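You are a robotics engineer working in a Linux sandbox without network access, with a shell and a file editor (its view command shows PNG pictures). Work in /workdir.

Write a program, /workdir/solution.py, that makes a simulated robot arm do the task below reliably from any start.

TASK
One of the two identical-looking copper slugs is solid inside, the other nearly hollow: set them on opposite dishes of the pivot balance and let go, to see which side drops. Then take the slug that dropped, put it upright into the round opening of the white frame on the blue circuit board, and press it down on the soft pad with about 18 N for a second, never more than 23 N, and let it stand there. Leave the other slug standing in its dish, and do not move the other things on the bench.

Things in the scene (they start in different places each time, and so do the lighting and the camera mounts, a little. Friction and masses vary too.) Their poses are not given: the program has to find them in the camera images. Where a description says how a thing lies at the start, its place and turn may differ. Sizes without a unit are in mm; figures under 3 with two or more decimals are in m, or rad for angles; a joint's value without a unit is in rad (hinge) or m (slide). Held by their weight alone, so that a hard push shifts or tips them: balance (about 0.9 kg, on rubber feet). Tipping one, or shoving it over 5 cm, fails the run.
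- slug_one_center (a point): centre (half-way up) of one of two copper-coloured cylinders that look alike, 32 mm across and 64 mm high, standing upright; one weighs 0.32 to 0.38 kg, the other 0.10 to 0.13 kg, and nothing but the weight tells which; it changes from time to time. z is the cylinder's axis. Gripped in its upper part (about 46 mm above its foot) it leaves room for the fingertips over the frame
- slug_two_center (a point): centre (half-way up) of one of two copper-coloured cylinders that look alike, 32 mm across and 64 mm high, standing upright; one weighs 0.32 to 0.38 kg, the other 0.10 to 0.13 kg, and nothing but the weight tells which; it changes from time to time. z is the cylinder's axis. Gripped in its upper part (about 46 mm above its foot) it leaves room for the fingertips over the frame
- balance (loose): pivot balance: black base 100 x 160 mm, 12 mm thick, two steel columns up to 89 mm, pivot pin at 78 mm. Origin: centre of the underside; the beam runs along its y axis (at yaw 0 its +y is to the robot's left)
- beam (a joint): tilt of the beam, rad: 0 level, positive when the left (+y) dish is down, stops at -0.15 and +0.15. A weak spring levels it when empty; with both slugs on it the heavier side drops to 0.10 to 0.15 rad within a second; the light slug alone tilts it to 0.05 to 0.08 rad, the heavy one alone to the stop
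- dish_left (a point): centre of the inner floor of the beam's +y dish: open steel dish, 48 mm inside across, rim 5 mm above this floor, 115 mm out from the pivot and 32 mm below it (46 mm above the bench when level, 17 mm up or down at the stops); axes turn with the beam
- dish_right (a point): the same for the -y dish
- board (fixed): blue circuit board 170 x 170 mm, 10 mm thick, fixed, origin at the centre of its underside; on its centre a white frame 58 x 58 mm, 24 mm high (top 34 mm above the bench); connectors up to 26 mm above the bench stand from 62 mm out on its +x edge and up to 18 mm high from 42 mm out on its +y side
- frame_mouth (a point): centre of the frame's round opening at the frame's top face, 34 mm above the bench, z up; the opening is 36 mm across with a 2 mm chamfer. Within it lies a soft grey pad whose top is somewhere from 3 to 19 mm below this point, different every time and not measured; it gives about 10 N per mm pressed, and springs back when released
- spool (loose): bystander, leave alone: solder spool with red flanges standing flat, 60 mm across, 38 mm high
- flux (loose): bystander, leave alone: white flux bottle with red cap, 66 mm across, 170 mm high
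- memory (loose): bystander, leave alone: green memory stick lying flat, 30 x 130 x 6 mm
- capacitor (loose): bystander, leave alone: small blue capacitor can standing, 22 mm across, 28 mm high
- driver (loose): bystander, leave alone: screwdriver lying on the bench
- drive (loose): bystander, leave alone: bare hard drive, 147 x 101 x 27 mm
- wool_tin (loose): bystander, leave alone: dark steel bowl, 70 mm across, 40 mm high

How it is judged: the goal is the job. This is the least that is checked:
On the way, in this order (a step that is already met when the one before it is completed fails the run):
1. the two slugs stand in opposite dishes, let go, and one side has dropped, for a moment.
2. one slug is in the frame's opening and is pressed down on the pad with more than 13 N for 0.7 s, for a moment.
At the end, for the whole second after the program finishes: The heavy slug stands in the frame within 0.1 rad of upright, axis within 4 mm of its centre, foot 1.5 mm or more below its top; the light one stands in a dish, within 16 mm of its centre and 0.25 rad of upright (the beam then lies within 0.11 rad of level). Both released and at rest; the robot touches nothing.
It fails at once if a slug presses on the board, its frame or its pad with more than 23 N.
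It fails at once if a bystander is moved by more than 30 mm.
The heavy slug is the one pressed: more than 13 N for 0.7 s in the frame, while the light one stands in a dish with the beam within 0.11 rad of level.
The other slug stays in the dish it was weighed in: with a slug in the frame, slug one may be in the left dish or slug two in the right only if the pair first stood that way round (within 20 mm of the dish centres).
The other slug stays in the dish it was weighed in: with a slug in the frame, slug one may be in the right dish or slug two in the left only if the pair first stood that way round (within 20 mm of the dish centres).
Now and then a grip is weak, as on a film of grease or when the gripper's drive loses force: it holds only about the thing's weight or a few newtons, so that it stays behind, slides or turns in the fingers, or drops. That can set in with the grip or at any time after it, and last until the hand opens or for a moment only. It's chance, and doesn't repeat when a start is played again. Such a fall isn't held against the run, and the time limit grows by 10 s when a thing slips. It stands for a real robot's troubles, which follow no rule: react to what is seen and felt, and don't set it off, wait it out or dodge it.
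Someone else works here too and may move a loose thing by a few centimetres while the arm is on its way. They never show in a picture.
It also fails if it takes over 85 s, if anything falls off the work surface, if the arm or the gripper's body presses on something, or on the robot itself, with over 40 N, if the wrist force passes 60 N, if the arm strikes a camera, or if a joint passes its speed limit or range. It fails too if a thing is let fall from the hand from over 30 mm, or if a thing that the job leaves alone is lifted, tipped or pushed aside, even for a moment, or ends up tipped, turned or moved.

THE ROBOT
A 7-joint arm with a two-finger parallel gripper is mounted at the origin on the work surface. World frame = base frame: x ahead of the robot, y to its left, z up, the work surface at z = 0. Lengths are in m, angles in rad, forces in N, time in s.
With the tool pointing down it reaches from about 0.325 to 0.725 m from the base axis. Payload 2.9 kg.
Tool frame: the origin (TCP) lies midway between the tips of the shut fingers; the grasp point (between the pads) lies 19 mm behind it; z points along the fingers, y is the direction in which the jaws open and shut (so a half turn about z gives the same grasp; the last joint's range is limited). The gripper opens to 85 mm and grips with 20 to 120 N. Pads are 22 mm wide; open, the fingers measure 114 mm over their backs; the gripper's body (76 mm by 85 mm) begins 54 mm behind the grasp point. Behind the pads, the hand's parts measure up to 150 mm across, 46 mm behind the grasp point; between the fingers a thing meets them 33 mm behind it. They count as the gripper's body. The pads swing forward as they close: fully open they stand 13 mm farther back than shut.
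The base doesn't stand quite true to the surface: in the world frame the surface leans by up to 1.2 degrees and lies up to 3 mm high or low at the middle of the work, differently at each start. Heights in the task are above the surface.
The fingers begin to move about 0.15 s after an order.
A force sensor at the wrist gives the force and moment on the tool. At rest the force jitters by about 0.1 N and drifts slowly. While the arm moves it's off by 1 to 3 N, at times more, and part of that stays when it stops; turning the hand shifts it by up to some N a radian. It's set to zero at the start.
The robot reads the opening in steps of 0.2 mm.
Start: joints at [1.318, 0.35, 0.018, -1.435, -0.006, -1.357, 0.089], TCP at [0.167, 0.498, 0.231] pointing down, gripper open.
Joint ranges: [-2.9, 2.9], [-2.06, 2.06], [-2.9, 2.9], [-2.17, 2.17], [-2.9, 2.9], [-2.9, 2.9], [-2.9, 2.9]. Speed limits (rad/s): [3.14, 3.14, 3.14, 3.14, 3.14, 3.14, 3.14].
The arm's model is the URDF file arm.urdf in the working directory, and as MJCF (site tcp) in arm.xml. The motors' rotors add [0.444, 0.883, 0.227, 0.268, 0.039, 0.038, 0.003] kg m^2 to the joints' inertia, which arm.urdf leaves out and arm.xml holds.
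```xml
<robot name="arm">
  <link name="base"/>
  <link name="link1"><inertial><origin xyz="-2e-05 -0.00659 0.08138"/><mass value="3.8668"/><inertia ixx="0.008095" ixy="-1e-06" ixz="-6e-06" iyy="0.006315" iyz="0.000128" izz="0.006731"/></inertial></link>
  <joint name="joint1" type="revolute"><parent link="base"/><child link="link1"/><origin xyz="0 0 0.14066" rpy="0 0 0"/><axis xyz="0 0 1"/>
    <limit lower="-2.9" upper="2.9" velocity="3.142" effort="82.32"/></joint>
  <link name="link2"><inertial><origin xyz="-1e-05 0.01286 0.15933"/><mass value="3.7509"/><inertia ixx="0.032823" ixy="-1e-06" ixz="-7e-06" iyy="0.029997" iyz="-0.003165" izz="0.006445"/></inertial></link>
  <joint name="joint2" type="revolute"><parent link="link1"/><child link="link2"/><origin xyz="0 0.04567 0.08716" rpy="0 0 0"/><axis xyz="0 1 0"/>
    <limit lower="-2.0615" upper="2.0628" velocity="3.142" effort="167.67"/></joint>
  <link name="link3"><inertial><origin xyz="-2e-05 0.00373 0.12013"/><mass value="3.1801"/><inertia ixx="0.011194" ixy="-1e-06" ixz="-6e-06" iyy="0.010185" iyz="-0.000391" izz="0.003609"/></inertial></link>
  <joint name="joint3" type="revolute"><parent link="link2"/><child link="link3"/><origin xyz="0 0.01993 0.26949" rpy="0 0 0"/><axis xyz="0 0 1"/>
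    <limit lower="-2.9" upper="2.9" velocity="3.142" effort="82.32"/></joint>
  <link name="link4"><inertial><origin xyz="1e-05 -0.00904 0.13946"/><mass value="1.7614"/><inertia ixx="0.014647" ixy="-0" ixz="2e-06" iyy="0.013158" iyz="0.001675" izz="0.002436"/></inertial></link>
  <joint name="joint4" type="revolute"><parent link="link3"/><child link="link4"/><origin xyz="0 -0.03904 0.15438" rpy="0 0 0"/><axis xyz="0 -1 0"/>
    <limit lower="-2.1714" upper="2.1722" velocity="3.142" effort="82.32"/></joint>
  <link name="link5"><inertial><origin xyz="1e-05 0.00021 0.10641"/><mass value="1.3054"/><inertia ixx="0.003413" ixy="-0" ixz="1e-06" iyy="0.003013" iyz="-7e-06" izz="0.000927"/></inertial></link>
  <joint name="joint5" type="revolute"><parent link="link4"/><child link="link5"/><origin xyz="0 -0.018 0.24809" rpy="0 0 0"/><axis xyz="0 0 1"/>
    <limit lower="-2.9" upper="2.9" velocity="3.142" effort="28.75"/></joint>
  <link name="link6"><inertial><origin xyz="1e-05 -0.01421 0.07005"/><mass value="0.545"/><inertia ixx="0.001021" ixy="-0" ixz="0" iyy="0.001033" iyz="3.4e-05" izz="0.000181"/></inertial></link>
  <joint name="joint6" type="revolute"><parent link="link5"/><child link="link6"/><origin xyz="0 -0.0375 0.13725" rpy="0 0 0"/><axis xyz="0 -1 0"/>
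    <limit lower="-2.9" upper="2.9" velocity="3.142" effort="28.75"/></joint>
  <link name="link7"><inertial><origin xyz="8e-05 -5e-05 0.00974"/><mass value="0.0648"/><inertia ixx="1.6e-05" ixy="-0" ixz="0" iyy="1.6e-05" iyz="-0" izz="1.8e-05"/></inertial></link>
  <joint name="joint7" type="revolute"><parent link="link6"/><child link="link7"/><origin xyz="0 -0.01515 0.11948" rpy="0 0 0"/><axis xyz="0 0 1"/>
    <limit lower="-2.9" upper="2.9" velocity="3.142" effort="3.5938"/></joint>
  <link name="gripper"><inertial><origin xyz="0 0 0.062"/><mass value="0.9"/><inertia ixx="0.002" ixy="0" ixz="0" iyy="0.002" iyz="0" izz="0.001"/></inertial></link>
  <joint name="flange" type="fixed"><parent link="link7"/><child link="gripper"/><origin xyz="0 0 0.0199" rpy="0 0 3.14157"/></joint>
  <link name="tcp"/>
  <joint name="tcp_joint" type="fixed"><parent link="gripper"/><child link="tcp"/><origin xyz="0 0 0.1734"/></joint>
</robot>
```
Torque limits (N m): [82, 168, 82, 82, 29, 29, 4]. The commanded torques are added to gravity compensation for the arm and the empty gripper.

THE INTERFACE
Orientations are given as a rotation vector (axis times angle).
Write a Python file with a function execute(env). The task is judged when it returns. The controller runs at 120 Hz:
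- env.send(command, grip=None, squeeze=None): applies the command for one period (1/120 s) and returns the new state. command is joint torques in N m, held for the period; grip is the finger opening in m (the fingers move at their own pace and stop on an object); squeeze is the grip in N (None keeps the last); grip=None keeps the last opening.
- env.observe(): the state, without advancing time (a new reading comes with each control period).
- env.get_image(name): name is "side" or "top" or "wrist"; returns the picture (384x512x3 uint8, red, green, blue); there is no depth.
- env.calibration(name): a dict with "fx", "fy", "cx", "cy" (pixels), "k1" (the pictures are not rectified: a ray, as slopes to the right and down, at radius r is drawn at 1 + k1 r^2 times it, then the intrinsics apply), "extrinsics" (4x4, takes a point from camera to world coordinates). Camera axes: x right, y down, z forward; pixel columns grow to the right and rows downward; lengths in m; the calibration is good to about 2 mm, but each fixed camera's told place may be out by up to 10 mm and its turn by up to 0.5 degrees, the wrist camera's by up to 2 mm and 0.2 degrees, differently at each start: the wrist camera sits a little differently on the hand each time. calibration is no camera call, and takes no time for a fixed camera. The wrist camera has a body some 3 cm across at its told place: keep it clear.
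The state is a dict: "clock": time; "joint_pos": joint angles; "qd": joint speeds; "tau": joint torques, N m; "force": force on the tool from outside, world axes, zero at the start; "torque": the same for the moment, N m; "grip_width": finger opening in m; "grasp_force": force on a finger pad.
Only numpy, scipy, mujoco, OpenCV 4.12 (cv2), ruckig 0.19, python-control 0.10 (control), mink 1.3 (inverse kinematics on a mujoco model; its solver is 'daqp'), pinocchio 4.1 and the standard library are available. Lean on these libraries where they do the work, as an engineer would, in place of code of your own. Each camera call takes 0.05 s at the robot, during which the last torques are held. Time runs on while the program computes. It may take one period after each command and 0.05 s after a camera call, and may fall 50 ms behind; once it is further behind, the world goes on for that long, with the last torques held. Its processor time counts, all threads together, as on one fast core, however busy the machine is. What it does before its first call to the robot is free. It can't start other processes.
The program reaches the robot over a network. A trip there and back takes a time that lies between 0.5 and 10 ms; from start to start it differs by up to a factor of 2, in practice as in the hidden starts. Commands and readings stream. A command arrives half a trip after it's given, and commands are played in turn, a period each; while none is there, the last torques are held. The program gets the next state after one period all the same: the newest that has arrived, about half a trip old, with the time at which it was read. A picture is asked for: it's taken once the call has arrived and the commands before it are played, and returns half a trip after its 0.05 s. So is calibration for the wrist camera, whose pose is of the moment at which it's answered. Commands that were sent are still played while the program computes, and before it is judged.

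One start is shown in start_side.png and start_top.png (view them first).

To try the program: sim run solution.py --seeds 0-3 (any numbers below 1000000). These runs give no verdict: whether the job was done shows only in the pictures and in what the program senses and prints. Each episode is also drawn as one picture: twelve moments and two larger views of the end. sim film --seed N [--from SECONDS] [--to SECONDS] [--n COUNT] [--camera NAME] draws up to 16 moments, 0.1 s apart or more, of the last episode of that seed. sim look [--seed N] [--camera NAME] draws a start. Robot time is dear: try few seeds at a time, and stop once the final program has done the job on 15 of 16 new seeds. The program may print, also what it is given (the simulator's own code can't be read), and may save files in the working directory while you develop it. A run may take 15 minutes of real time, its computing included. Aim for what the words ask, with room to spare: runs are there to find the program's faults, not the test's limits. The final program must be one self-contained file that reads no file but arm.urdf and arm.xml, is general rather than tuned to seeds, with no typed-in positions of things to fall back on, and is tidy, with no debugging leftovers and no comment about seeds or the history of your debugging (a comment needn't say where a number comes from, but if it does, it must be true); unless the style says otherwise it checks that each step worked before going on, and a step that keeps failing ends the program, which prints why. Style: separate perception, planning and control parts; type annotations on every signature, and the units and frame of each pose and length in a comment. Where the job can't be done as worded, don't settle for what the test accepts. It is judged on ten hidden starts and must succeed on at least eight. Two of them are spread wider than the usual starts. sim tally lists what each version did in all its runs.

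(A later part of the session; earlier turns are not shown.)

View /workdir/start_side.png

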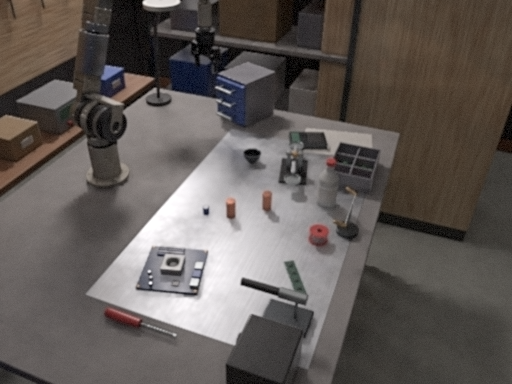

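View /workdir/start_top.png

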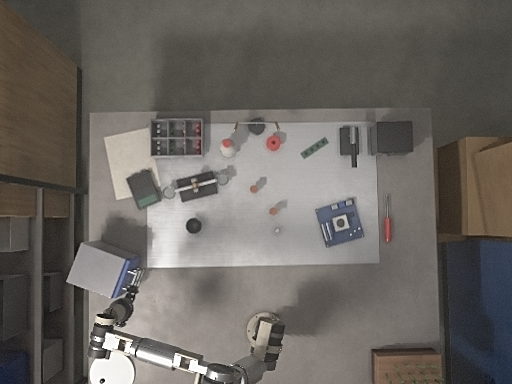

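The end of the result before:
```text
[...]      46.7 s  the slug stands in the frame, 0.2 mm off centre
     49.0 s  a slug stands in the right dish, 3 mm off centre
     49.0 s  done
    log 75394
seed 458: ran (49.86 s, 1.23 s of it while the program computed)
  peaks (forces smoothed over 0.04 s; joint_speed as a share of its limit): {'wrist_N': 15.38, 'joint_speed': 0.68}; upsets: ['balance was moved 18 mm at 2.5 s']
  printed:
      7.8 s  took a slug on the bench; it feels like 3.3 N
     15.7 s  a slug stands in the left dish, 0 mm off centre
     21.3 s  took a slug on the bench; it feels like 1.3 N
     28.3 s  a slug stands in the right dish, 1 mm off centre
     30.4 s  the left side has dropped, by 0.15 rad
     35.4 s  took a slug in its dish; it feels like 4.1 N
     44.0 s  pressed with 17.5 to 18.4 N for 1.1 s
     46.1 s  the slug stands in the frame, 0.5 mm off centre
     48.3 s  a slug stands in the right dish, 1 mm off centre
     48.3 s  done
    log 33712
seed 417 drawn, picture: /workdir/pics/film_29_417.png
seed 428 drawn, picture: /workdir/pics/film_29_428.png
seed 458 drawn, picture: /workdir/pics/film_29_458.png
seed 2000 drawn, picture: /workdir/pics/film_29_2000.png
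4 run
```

```bash
cd /workdir && cat > dev/t21.py <<'E'
import pickle,sys,numpy as np,cv2
out=[]
for k in sys.argv[1:]:
    L,P=pickle.load(open('data/run_%s.pkl'%k,'rb'))
    t=np.array([l['clock'] for l in L]);F=np.array([l['force'] for l in L]);w=np.array([l['grip_width'] for l in L]);gf=np.array([l['grasp_force'] for l in L])
    from scipy.ndimage import median_filter,uniform_filter1d as uf
    D=uf(F,5,axis=0)-median_filter(F,(121,1));m=np.linalg.norm(D,axis=1)
    ev=[(round(t[i],1),round(m[i],1),round(w[i],3)) for i in range(10,len(t)-10) if m[i]>3.2 and m[i]==m[max(i-40,0):i+40].max()]
    print(k,[tuple(map(float,e)) for e in ev],'pad force while open',gf[w>.04].max().round(1))
    W=[p for p in P if p['n']=='wrist'];out.append(np.hstack([W[i]['im'] for i in (0,1,3,-1)]))
cv2.imwrite('/tmp/b.png',np.vstack(out)[...,::-1])
E
python dev/t21.py 2863 54898 75394 33712
```

View /tmp/b.png

```text
2863 [(35.9, 3.5, 0.03)] pad force while open 0.0
54898 [(7.8, 5.3, 0.031), (14.7, 4.2, 0.031), (20.5, 4.0, 0.034), (37.5, 3.4, 0.031)] pad force while open 0.0
75394 [(8.1, 5.4, 0.031), (15.0, 3.9, 0.031), (21.0, 5.3, 0.031), (37.3, 3.6, 0.031)] pad force while open 0.0
33712 [(20.5, 3.5, 0.031), (37.9, 3.8, 0.031)] pad force while open 0.0
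```

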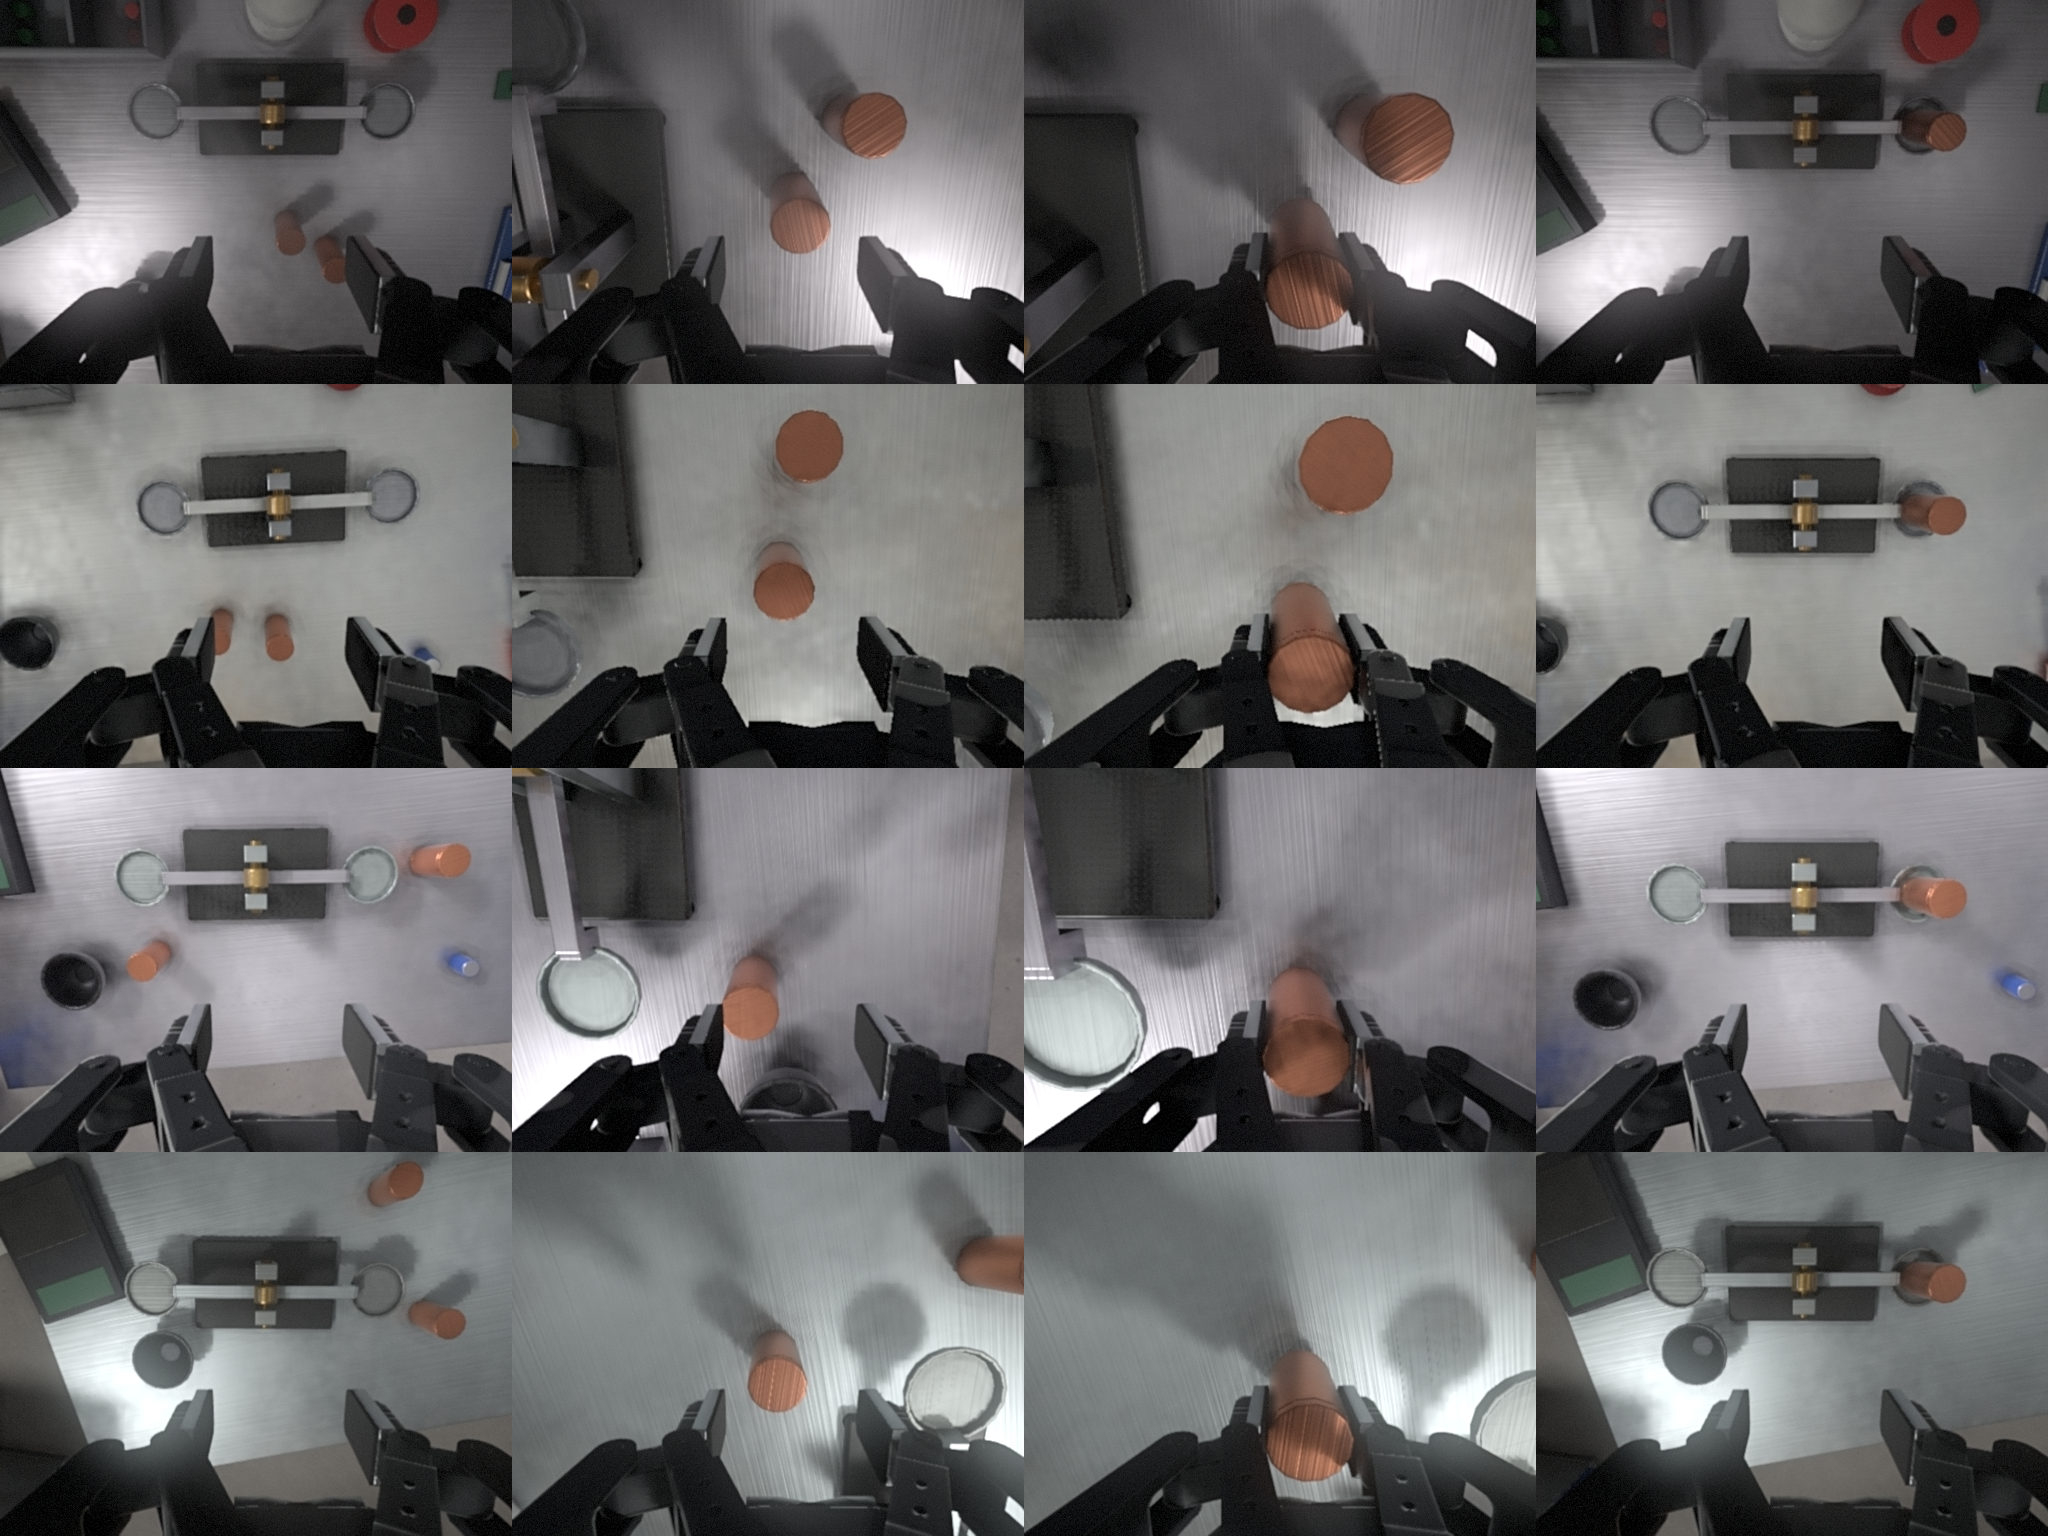

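```bash
cd /workdir && md5sum solution.py && sim run solution.py --seeds 3000-3003
```

```text
916305a3ba9573bdff2851965de252e4  solution.py
seed 3000: ran (49.72 s, 0.92 s of it while the program computed)
  peaks (forces smoothed over 0.04 s; joint_speed as a share of its limit): {'wrist_N': 15.1, 'joint_speed': 0.68}; upsets: ['balance was moved 17 mm at 3.9 s']
  printed:
      8.1 s  took a slug on the bench; it feels like 3.6 N
     15.4 s  a slug stands in the left dish, 1 mm off centre
     21.3 s  took a slug on the bench; it feels like 1.6 N
     28.1 s  a slug stands in the right dish, 4 mm off centre
     30.1 s  the left side has dropped, by 0.15 rad
     35.2 s  took a slug in its dish; it feels like 3.9 N
     44.3 s  pressed with 17.5 to 18.0 N for 1.1 s
     46.4 s  the slug stands in the frame, 0.5 mm off centre
     48.4 s  a slug stands in the right dish, 5 mm off centre
     48.4 s  done
seed 3001: ran (48.64 s, 1.09 s of it while the program computed)
  peaks (forces smoothed over 0.04 s; joint_speed as a share of its limit): {'wrist_N': 15.2, 'joint_speed': 0.7}
  printed:
      7.9 s  took a slug on the bench; it feels like 3.8 N
     15.3 s  a slug stands in the left dish, 1 mm off centre
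     20.7 s  took a slug on the bench; it feels like 1.0 N
     26.9 s  a slug stands in the right dish, 1 mm off centre
     28.9 s  the left side has dropped, by 0.15 rad
     34.0 s  took a slug in its dish; it feels like 4.1 N
     42.8 s  pressed with 17.5 to 18.0 N for 1.1 s
     45.0 s  the slug stands in the frame, 0.6 mm off centre
     47.3 s  a slug stands in the right dish, 1 mm off centre
     47.3 s  done
seed 3002: ran (48.58 s, 1.11 s of it while the program computed)
  peaks (forces smoothed over 0.04 s; joint_speed as a share of its limit): {'wrist_N': 15.01, 'joint_speed': 0.74}
  printed:
      8.2 s  took a slug on the bench; it feels like 3.9 N
     15.2 s  a slug stands in the left dish, 1 mm off centre
     20.8 s  took a slug on the bench; it feels like 1.4 N
     27.5 s  a slug stands in the right dish, 2 mm off centre
     29.5 s  the left side has dropped, by 0.14 rad
     34.5 s  took a slug in its dish; it feels like 3.8 N
     43.0 s  pressed with 17.5 to 18.0 N for 1.1 s
     45.3 s  the slug stands in the frame, 0.8 mm off centre
     47.2 s  a slug stands in the right dish, 1 mm off centre
     47.2 s  done
seed 3003: ran (47.63 s, 0.93 s of it while the program computed)
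  peaks (forces smoothed over 0.04 s; joint_speed as a share of its limit): {'wrist_N': 14.25, 'joint_speed': 0.74}
  printed:
      7.0 s  took a slug on the bench; it feels like 0.9 N
     13.7 s  a slug stands in the left dish, 2 mm off centre
     19.4 s  took a slug on the bench; it feels like 3.8 N
     27.0 s  a slug stands in the right dish, 2 mm off centre
     29.0 s  the right side has dropped, by 0.15 rad
     33.9 s  took a slug in its dish; it feels like 3.7 N
     42.2 s  pressed with 17.2 to 17.6 N for 1.1 s
     44.1 s  the slug stands in the frame, 0.6 mm off centre
     46.3 s  a slug stands in the left dish, 2 mm off centre
     46.3 s  done
seed 3000 drawn, picture: /workdir/pics/film_33_3000.png
seed 3001 drawn, picture: /workdir/pics/film_33_3001.png
seed 3002 drawn, picture: /workdir/pics/film_33_3002.png
seed 3003 drawn, picture: /workdir/pics/film_33_3003.png
4 run
```

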